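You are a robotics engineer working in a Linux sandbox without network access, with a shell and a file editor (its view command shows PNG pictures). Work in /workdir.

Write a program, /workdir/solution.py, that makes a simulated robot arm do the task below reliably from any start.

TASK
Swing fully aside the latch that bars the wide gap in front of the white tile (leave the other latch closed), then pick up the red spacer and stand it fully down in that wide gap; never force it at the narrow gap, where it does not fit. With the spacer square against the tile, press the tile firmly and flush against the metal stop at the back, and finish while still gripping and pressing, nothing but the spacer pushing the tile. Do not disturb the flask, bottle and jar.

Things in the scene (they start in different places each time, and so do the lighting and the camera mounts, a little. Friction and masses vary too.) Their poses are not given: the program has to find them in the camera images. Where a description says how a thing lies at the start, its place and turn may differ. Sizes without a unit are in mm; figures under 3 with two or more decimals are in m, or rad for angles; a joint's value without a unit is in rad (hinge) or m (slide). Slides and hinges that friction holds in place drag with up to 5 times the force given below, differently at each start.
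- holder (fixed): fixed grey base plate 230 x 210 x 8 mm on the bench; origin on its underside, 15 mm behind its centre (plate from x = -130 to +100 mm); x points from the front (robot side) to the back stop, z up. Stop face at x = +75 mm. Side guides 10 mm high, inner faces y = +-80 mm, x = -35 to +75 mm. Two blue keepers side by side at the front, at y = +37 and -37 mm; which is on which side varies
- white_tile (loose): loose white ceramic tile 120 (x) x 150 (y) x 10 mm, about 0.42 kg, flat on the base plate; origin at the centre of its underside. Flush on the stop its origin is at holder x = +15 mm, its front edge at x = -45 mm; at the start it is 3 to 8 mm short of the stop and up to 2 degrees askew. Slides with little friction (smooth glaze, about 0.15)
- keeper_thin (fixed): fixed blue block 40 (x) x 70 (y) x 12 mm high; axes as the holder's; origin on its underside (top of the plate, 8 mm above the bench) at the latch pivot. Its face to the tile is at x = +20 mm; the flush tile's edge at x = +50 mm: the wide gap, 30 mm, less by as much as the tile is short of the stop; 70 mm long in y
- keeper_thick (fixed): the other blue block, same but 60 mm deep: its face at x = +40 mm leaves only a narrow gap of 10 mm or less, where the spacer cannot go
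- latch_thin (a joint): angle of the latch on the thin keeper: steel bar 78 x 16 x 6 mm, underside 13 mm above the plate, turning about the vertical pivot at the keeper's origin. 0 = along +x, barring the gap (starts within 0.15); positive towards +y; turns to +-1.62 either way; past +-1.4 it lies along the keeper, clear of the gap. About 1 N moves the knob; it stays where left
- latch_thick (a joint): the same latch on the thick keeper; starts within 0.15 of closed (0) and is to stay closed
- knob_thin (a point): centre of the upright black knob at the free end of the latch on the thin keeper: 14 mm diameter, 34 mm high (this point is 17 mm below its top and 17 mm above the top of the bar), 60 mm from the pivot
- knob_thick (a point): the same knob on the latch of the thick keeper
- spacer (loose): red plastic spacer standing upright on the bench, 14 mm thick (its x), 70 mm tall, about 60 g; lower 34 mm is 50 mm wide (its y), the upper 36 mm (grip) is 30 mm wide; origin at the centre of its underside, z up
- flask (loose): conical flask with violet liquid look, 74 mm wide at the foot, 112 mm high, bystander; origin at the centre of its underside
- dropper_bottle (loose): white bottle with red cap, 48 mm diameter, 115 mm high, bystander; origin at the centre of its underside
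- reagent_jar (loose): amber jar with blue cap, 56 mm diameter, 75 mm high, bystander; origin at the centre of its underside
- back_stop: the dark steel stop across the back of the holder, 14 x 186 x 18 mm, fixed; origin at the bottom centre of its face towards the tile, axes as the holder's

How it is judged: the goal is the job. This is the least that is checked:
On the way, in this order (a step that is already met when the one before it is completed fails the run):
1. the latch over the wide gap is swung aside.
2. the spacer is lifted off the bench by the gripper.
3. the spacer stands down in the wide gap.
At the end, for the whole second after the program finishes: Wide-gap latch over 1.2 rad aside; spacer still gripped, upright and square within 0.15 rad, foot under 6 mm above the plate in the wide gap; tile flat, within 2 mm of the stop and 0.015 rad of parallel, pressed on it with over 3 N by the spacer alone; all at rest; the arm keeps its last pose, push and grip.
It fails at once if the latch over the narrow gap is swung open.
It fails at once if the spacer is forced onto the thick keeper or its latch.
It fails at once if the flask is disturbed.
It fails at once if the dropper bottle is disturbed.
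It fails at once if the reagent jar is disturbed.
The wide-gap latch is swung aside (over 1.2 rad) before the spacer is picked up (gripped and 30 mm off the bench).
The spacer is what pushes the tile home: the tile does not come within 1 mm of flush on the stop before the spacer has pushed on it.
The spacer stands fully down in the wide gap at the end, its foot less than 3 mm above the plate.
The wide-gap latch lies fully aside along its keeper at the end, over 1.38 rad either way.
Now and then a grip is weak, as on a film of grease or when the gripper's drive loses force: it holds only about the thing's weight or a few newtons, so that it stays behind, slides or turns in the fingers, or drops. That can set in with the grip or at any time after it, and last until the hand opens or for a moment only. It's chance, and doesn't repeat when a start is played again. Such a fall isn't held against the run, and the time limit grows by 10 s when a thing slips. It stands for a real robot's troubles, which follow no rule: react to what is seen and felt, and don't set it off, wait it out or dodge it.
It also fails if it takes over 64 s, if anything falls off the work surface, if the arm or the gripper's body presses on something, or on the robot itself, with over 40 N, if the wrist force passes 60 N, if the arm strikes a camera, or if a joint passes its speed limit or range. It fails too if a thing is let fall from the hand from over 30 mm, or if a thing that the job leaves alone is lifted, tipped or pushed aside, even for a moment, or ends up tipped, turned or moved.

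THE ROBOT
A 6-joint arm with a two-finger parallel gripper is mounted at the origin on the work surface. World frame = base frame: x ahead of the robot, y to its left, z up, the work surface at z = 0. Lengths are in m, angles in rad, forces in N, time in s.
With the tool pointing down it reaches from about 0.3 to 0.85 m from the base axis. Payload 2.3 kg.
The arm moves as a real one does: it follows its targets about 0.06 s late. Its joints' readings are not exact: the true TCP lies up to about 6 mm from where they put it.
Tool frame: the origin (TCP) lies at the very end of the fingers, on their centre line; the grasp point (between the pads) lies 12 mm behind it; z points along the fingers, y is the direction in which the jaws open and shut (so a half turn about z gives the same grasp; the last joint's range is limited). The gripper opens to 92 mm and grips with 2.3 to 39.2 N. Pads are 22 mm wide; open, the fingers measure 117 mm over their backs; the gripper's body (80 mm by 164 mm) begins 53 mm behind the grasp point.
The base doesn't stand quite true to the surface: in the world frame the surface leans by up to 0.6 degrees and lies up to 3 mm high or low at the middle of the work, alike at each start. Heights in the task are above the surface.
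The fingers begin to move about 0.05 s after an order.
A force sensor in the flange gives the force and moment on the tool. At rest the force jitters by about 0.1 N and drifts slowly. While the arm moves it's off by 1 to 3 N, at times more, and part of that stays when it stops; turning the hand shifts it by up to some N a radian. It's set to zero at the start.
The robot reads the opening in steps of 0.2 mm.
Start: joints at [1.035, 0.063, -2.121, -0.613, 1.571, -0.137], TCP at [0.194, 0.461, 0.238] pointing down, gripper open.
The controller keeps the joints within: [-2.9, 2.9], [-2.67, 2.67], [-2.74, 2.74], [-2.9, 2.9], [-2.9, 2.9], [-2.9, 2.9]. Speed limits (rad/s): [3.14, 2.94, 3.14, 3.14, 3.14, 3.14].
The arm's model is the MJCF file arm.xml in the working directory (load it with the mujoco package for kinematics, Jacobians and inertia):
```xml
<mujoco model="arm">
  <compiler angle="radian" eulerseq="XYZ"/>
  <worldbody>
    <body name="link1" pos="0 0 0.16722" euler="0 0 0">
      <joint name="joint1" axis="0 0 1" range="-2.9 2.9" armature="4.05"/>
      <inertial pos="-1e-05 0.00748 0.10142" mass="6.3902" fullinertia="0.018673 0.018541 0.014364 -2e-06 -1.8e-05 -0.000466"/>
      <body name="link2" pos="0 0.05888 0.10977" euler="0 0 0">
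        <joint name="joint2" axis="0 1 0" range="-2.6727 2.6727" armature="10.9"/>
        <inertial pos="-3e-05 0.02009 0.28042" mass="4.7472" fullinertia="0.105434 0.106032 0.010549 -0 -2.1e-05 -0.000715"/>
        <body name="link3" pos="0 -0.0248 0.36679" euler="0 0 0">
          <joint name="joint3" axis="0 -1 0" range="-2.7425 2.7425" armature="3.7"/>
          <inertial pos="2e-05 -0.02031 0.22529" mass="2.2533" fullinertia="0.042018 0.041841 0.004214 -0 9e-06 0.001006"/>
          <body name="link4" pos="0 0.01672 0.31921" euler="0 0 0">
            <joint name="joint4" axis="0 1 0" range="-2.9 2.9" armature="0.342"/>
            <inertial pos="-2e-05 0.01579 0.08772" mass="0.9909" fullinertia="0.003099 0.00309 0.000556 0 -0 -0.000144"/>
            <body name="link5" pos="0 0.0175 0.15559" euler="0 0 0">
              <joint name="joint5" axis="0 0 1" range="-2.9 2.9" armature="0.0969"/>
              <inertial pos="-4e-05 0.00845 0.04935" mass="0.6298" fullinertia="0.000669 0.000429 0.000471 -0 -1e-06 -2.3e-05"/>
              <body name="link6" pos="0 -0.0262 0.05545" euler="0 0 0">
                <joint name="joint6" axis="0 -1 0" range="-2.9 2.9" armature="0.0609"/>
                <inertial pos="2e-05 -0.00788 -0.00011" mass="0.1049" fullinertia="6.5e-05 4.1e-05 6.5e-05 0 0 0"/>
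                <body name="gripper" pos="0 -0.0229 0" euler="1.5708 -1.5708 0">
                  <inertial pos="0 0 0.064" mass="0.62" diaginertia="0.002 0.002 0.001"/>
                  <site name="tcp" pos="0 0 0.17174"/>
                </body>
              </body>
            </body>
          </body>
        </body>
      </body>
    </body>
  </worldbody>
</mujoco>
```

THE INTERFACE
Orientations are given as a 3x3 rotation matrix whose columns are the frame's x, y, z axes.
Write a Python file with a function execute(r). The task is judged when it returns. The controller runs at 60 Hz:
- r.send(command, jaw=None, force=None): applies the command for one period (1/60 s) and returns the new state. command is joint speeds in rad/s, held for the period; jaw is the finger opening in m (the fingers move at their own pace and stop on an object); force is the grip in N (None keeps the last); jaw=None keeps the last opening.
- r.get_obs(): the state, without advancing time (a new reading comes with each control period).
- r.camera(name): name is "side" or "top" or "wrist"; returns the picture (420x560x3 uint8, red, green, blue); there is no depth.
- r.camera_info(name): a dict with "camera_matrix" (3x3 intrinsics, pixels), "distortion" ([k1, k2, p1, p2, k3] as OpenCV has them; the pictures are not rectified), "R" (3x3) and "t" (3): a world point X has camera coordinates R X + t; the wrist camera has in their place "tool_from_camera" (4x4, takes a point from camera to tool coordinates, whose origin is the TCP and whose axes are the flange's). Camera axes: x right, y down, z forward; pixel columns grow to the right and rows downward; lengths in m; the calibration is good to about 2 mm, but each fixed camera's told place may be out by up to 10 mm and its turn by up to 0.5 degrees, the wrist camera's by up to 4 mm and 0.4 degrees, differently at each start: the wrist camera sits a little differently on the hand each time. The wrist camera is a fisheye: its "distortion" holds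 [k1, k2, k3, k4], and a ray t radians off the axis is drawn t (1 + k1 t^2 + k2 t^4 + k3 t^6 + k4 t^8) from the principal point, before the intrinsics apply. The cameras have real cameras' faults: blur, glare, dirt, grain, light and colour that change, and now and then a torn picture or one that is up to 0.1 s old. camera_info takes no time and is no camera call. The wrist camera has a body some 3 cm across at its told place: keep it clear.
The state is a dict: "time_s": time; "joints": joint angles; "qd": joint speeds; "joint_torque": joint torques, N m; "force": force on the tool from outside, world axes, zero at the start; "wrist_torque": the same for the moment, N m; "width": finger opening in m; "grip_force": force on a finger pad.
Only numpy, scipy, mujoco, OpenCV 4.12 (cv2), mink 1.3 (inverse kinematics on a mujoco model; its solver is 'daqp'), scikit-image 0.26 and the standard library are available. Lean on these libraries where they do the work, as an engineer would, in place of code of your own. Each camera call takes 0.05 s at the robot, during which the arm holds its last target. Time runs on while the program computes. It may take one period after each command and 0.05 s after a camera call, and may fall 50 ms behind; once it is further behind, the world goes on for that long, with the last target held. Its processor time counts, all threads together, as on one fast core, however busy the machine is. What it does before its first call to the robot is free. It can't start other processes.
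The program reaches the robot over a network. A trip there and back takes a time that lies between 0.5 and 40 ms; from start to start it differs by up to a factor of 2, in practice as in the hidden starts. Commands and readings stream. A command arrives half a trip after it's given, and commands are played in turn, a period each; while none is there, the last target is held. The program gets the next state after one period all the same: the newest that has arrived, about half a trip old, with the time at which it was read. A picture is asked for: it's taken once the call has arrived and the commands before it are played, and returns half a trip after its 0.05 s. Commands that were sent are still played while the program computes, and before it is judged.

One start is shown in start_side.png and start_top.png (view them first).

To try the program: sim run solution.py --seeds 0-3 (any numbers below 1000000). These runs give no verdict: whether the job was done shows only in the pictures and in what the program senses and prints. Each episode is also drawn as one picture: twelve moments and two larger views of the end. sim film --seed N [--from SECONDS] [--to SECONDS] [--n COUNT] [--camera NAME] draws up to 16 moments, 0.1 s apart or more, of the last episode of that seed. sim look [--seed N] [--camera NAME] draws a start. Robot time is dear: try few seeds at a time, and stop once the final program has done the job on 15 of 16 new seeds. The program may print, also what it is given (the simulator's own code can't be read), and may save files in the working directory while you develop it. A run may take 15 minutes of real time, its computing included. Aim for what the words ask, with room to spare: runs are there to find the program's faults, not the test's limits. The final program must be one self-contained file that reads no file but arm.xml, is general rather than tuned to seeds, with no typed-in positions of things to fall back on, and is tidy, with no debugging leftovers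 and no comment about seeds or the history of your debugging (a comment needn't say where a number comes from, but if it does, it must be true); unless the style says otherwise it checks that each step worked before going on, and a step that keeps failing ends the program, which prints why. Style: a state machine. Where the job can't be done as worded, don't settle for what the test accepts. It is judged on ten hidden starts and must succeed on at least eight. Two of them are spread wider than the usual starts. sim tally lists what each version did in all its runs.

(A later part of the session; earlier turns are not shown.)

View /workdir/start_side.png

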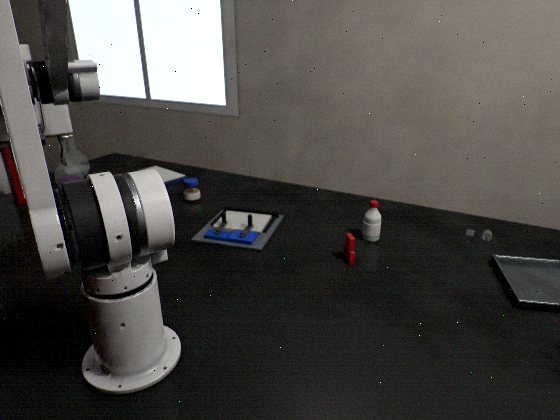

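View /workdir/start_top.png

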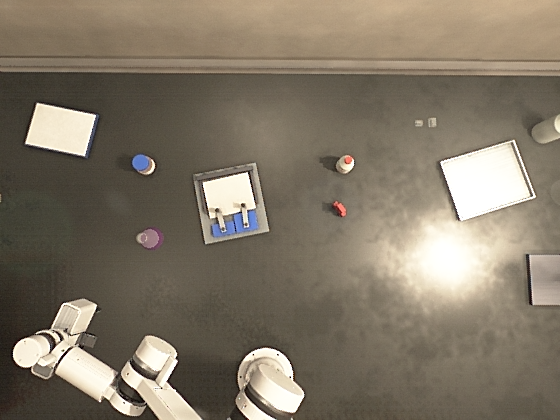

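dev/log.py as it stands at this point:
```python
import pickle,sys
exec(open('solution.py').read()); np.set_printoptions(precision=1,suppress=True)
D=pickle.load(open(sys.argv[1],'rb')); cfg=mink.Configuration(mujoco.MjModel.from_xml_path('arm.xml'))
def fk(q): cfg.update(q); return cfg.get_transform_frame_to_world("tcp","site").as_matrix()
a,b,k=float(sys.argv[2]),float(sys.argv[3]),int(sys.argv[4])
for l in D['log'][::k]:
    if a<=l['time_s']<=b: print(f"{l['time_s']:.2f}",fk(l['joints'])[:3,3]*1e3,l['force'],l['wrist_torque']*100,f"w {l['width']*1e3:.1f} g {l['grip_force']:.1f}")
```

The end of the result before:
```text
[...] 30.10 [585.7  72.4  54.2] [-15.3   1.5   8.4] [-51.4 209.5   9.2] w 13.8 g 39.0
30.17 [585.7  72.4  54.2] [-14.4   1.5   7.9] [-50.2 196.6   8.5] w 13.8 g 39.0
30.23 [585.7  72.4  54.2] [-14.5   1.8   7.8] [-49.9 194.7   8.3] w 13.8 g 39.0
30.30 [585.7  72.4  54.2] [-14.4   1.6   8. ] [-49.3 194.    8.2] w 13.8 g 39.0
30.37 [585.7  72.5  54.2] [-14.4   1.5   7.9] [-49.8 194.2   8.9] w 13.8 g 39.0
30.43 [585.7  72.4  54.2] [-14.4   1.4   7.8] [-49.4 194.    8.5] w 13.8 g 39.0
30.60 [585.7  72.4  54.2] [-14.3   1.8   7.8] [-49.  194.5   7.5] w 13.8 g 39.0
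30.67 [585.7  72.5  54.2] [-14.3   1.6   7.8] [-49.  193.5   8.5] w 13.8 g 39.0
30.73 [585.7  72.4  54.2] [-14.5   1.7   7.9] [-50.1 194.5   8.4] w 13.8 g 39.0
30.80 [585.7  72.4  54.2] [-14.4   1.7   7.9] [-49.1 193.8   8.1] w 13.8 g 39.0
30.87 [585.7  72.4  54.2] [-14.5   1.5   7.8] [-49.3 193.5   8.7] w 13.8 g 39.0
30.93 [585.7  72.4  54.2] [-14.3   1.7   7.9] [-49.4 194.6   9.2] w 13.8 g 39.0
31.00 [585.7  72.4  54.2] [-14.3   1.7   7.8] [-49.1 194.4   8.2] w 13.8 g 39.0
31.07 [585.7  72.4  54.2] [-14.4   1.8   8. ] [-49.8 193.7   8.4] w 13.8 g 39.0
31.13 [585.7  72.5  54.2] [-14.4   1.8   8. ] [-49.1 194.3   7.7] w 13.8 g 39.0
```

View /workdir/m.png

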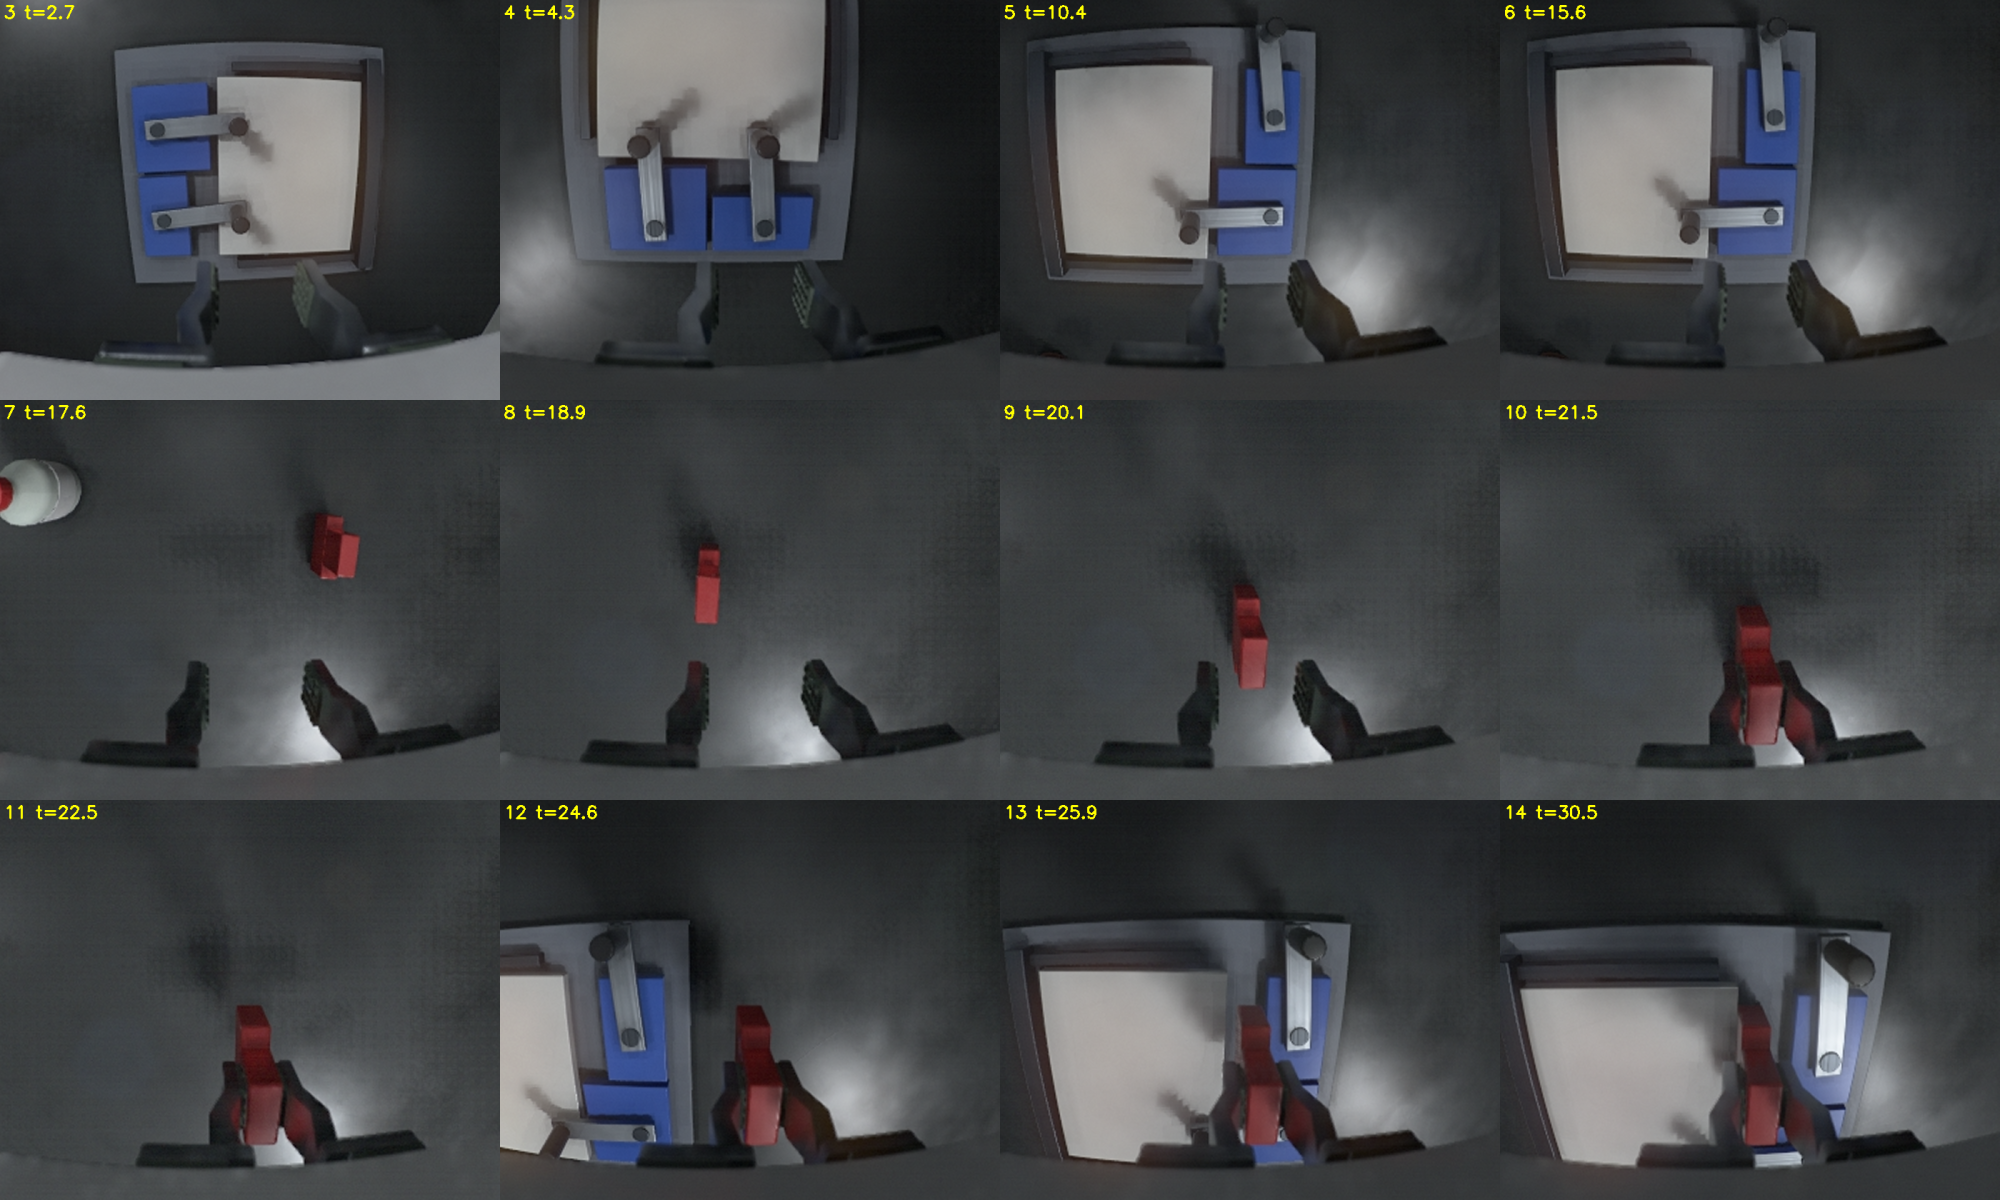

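```bash
cd /workdir; cat > dev/trk.py <<'E'
import pickle,sys
exec(open('solution.py').read()); np.set_printoptions(precision=1,suppress=True)
D=pickle.load(open(sys.argv[1],'rb')); cfg=mink.Configuration(mujoco.MjModel.from_xml_path('arm.xml'))
def fk(q): cfg.update(q); return cfg.get_transform_frame_to_world("tcp","site").as_matrix()
L=D['log']; q=L[0]['joints']+np.cumsum([l['v'] for l in L],0)/60
for i,l in enumerate(L):
    if i%4==0 and float(sys.argv[2])<l['time_s']<float(sys.argv[3]): print(f"{l['time_s']:.2f}",fk(q[i])[:3,3]*1e3,(fk(l['joints'])-fk(q[i-4]))[:3,3]*1e3,(l['joints']-q[i-4])*1e3)
E
python dev/trk.py data/r_2140616.pkl 19.4 22.6; echo;  python dev/trk.py data/r_2140616.pkl 28.8 31;echo;  python dev/trk.py data/r_2140616.pkl 7.5 8.5
```

```text
19.43 [ 466.3 -342.7  121. ] [ 3.3 -2.5  1.6] [ 0.7  4.8  7.  -7.1  0.2 -2.2]
19.50 [ 466.4 -342.7  112.7] [ 5.1 -3.7  3.1] [ 1.2  5.4 12.8 -4.8  0.1 -0.4]
19.57 [ 466.4 -342.7  105.5] [ 3.1 -1.9  0.6] [ 1.3  5.7  7.8 -3.8  0.1 -0.1]
19.63 [ 466.4 -342.7  100.1] [ 1.3 -0.2 -1.7] [ 1.3  6.3  3.8 -1.9  0.1 -0. ]
19.70 [ 466.4 -342.7   96.9] [ 0.9  0.2 -2.2] [ 1.2  6.2  2.9 -1.2  0.1 -0. ]
19.77 [ 466.4 -342.7   96.1] [ 1.   0.1 -1.6] [ 1.2  4.9  3.2 -0.2  0.1 -0. ]
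19.83 [ 466.4 -342.7   96.1] [ 1.1 -0.1 -0.6] [1.2 3.2 3.2 0.2 0.  0. ]
19.90 [ 466.4 -342.7   96.1] [ 1.4 -0.4  0.7] [ 1.3  0.9  3.1 -0.2 -0.   0. ]
19.97 [ 466.4 -342.7   96.1] [ 1.7 -0.6  1.9] [ 1.2 -1.3  2.7 -0.5  0.   0. ]
20.03 [ 466.4 -342.7   96.1] [ 1.5 -0.7  2.3] [ 1.  -2.3  2.3 -0.5  0.   0. ]
20.16 [ 466.3 -342.7   95.8] [ 1.  -0.6  2. ] [ 0.5 -2.4  1.4 -0.5 -0.   0. ]
20.23 [ 466.2 -342.4   93.5] [ 1.1 -0.9  2.3] [ 0.3 -2.6  1.1 -1.8 -0.3 -0.6]
20.29 [ 465.9 -341.9   89.2] [ 1.3 -1.8  3.4] [-0.5 -3.6  1.3 -3.7 -0.6 -1.7]
20.36 [ 465.8 -341.8   83.4] [ 1.1 -2.2  3.2] [-1.4 -3.   1.3 -4.9 -0.2 -0.2]
20.43 [ 465.8 -341.8   76.3] [ 0.6 -1.7  1.6] [-1.5 -0.6  0.5 -5.3  0.1  0.6]
20.49 [ 465.8 -341.8   68.7] [ 0.1 -1.1 -0.2] [-1.3  2.4 -0.1 -5.4  0.   0.2]
20.56 [ 465.8 -341.9   61.4] [-0.3 -0.7 -1.7] [-1.2  4.8 -0.  -5.1 -0.   0.2]
20.62 [ 465.8 -341.9   54.9] [-0.6 -0.3 -2.5] [-1.2  6.1  0.  -4.5 -0.   0.2]
20.69 [ 465.7 -341.9   49.9] [-0.8 -0.2 -2.8] [-1.1  6.4  0.2 -3.7 -0.   0.1]
20.76 [ 465.7 -341.9   46.8] [-0.9  0.1 -2.8] [-1.   5.8 -0.  -2.5 -0.   0.1]
20.82 [ 465.7 -341.9   45.9] [-0.9  0.3 -2.3] [-0.7  4.4 -0.2 -1.2 -0.   0.1]
20.89 [ 465.7 -341.9   45.9] [-0.6  0.3 -1.6] [-0.4  2.8 -0.3 -0.5 -0.   0.1]
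20.96 [ 465.7 -341.9   45.9] [-0.2  0.  -0.4] [-0.2  0.9 -0.3 -0.7 -0.   0. ]
21.02 [ 465.7 -341.9   45.9] [ 0.2 -0.3  0.8] [-0.1 -1.2 -0.3 -0.9 -0.   0. ]
21.09 [ 465.7 -341.9   45.9] [ 0.4 -0.4  1.3] [-0.  -2.1 -0.3 -0.9  0.   0. ]
21.16 [ 465.7 -341.9   45.9] [ 0.4 -0.4  1.4] [-0.  -2.2 -0.2 -0.8 -0.   0. ]
21.23 [ 465.7 -341.9   45.9] [ 0.5 -0.5  1.5] [ 0.  -2.2  0.  -0.8 -0.   0. ]
21.29 [ 465.7 -341.9   45.9] [ 0.6 -0.6  1.6] [ 0.  -2.2  0.4 -0.8 -0.   0. ]
21.36 [ 465.7 -341.9   45.9] [ 0.7 -0.7  1.6] [ 0.  -2.2  0.6 -0.8 -0.1  0. ]
21.43 [ 465.7 -341.9   45.9] [ 0.7 -0.7  1.7] [ 0.  -2.2  0.6 -0.8 -0.1  0. ]
21.54 [ 465.7 -341.9   46. ] [ 0.8 -0.7  1.7] [ 0.  -2.2  0.7 -0.8 -0.1  0. ]
21.61 [ 465.7 -341.9   47.6] [ 0.8 -0.8  1.8] [ 0.  -2.3  0.7 -1.  -0.   0. ]
21.68 [ 465.7 -341.9   51.2] [ 0.6 -0.6  1.1] [-0.  -1.2  0.8 -0.6 -0.   0. ]
21.74 [ 465.7 -341.9   56.5] [ 0.3 -0.3  0.5] [ 0.  -0.7  1.1  1.5 -0.   0. ]
21.81 [ 465.7 -341.9   62.9] [ 0.4 -0.3  1. ] [ 0.  -2.   1.2  2.5 -0.1  0. ]
21.88 [ 465.7 -341.9   69.7] [ 0.5 -0.5  2.2] [ 0.  -4.4  0.9  2.9 -0.   0. ]
21.94 [ 465.7 -341.9   76.3] [ 0.7 -0.7  3.3] [ 0.  -6.6  0.6  3.1 -0.   0. ]
22.01 [ 465.7 -341.9   82. ] [ 0.9 -0.9  4.1] [ 0.  -7.7  0.7  2.7 -0.1  0. ]
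22.07 [ 465.7 -341.9   86.3] [ 1.2 -1.1  4.4] [ 0.  -7.7  1.1  1.9 -0.   0. ]
22.14 [ 465.7 -341.9   88.7] [ 1.3 -1.2  4.2] [ 0.  -6.7  1.4  0.8 -0.1  0. ]
22.21 [ 465.7 -341.9   89.1] [ 1.3 -1.2  3.5] [ 0.  -4.9  1.4 -0.5 -0.1  0. ]
22.27 [ 465.7 -341.9   89.1] [ 1.1 -1.   2.6] [ 0.  -3.4  1.3 -0.7 -0.  -0.1]
22.34 [ 465.7 -341.9   89.1] [ 0.7 -0.7  1.4] [ 0.  -1.4  1.3 -0.6 -0.  -0.1]
22.41 [ 465.7 -341.9   89.1] [ 0.5 -0.5  0.4] [ 0.   0.3  1.3 -0.5 -0.1 -0.1]
22.48 [ 465.7 -341.9   89.1] [ 0.4 -0.4  0.1] [-0.   0.9  1.3 -0.5 -0.1 -0.1]
22.59 [ 465.8 -341.1   89.1] [ 0.4 -0.4  0.1] [ 0.   0.9  1.3 -0.5 -0.1 -0.1]

28.83 [581.2  70.9  53.9] [ 0.6 -0.   0.5] [ 0.  -0.3  0.9 -0.1 -0.   0. ]
28.90 [581.8  71.1  53.9] [ 0.6 -0.   0.6] [ 0.  -0.3  1.  -0.2 -0.1  0.1]
28.97 [582.3  71.3  53.9] [ 0.7 -0.   0.6] [ 0.  -0.3  1.1 -0.2 -0.1  0.1]
29.03 [582.9  71.5  53.9] [ 0.7 -0.   0.7] [ 0.  -0.3  1.2 -0.3 -0.1  0.1]
29.10 [583.5  71.8  53.9] [ 0.7 -0.   0.7] [ 0.  -0.3  1.2 -0.2 -0.1 -0. ]
29.17 [584.   72.   53.9] [0.7 0.  0.7] [ 0.1 -0.3  1.2 -0.3 -0.1  0. ]
29.23 [584.6  72.2  53.9] [0.7 0.  0.7] [ 0.1 -0.3  1.2 -0.3 -0.1  0. ]
29.30 [585.1  72.4  53.9] [0.7 0.  0.6] [ 0.1 -0.3  1.2 -0.1 -0.1 -0. ]
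29.37 [585.7  72.6  53.9] [ 0.4 -0.   0.4] [ 0.1 -0.3  0.8  0.4 -0.3  0.1]
29.43 [585.9  72.7  53.9] [ 0.1 -0.2  0.3] [-0.  -0.6  0.2  0.5 -0.8  0. ]
29.50 [585.8  72.6  53.9] [-0.  -0.2  0.2] [-0.  -0.8 -0.1  0.6 -1.  -0. ]
29.57 [585.7  72.6  53.9] [ 0.  -0.2  0.2] [-0.  -0.7  0.1  0.8 -0.9  0. ]
29.63 [585.6  72.6  53.9] [ 0.1 -0.2  0.2] [ 0.1 -0.5  0.4  1.  -0.9  0.1]
29.70 [585.5  72.5  53.9] [ 0.2 -0.1  0.3] [ 0.1 -0.4  0.8  1.2 -1.   0.1]
29.77 [585.4  72.5  53.9] [ 0.3 -0.1  0.2] [ 0.2 -0.3  1.1  1.4 -0.9  0.2]
29.83 [585.3  72.5  53.9] [ 0.4 -0.1  0.3] [ 0.3 -0.1  1.5  1.6 -1.   0.3]
29.90 [585.3  72.4  53.9] [ 0.5 -0.   0.3] [ 0.3  0.   1.8  1.8 -0.9  0.3]
29.97 [585.2  72.4  53.9] [0.5 0.  0.2] [ 0.4  0.1  2.1  2.  -0.9  0.4]
30.03 [585.1  72.4  53.9] [0.6 0.  0.2] [ 0.4  0.2  2.3  2.2 -0.9  0.5]
30.10 [585.   72.4  53.9] [0.6 0.1 0.2] [ 0.5  0.3  2.5  2.3 -0.9  0.5]
30.17 [585.   72.3  53.9] [0.7 0.1 0.2] [ 0.5  0.3  2.6  2.4 -0.9  0.5]
30.23 [585.   72.3  53.9] [0.7 0.1 0.2] [ 0.5  0.3  2.7  2.5 -0.9  0.6]
30.30 [585.   72.3  53.9] [0.7 0.1 0.2] [ 0.5  0.3  2.7  2.5 -0.9  0.6]
30.37 [585.   72.3  53.9] [0.7 0.1 0.2] [ 0.6  0.3  2.7  2.5 -0.9  0.6]
30.43 [585.   72.3  53.9] [0.7 0.1 0.2] [ 0.5  0.3  2.7  2.5 -0.9  0.6]
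30.60 [585.   72.3  53.9] [0.7 0.1 0.2] [ 0.6  0.3  2.7  2.5 -0.9  0.6]
30.67 [585.   72.3  53.9] [0.7 0.1 0.2] [ 0.6  0.3  2.7  2.5 -0.9  0.6]
30.73 [585.   72.3  53.9] [0.7 0.1 0.2] [ 0.5  0.3  2.7  2.5 -0.9  0.6]
30.80 [585.   72.3  53.9] [0.7 0.1 0.2] [ 0.5  0.3  2.7  2.5 -0.9  0.6]
30.87 [585.   72.3  53.9] [0.7 0.1 0.2] [ 0.5  0.4  2.7  2.5 -0.9  0.6]
30.93 [585.   72.3  53.9] [0.7 0.1 0.2] [ 0.5  0.3  2.7  2.5 -0.9  0.6]

7.53 [572.6   8.5  44.5] [2.3 0.1 2.6] [ 0.3 -1.9  2.2 -3.3  0.7 11.6]
7.60 [569.7   7.1  44.5] [2.4 0.  2.6] [ 0.3 -2.   2.4 -3.2  0.5  9.3]
7.67 [567.5   6.1  44.5] [2.5 0.  2.6] [ 0.4 -2.   2.7 -3.   0.3  6.8]
7.73 [566.    5.5  44.5] [2.6 0.1 2.7] [ 0.5 -1.9  3.1 -2.7  0.2  4.2]
7.80 [565.2   5.2  44.5] [2.7 0.1 2.7] [ 0.6 -1.8  3.5 -2.4  0.1  1.4]
7.87 [565.2   5.2  44.5] [2.8 0.1 2.7] [ 0.8 -1.7  3.9 -2.   0.1 -1.2]
7.93 [565.2   5.2  44.5] [2.9 0.2 2.7] [ 0.8 -1.7  4.  -2.   0.1 -0.5]
8.00 [565.2   5.2  44.5] [2.8 0.2 2.6] [ 0.8 -1.7  3.9 -1.9  0.2 -0.2]
8.07 [565.2   5.2  44.5] [2.5 0.2 2.4] [ 0.8 -1.6  3.3 -1.8  0.2 -0.2]
8.13 [565.2   5.2  44.5] [2.  0.3 2.1] [ 0.8 -1.6  2.5 -1.9  0.2 -0.1]
8.20 [565.2   5.2  44.5] [1.7 0.3 1.9] [ 0.8 -1.6  1.8 -1.9  0.2 -0.1]
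8.27 [565.2   5.2  44.5] [1.5 0.4 1.8] [ 0.8 -1.6  1.5 -1.9  0.2 -0.1]
8.33 [565.2   5.2  44.6] [1.4 0.4 1.6] [ 0.8 -1.4  1.3 -1.8  0.2 -0.1]
8.40 [565.2   5.2  46.2] [1.  0.3 1.2] [ 0.6 -1.2  1.2 -0.6  0.2 -0.1]
8.47 [565.2   5.2  49.9] [ 0.1  0.2 -0.3] [ 0.4  0.7  1.   1.2  0.2 -0. ]
```

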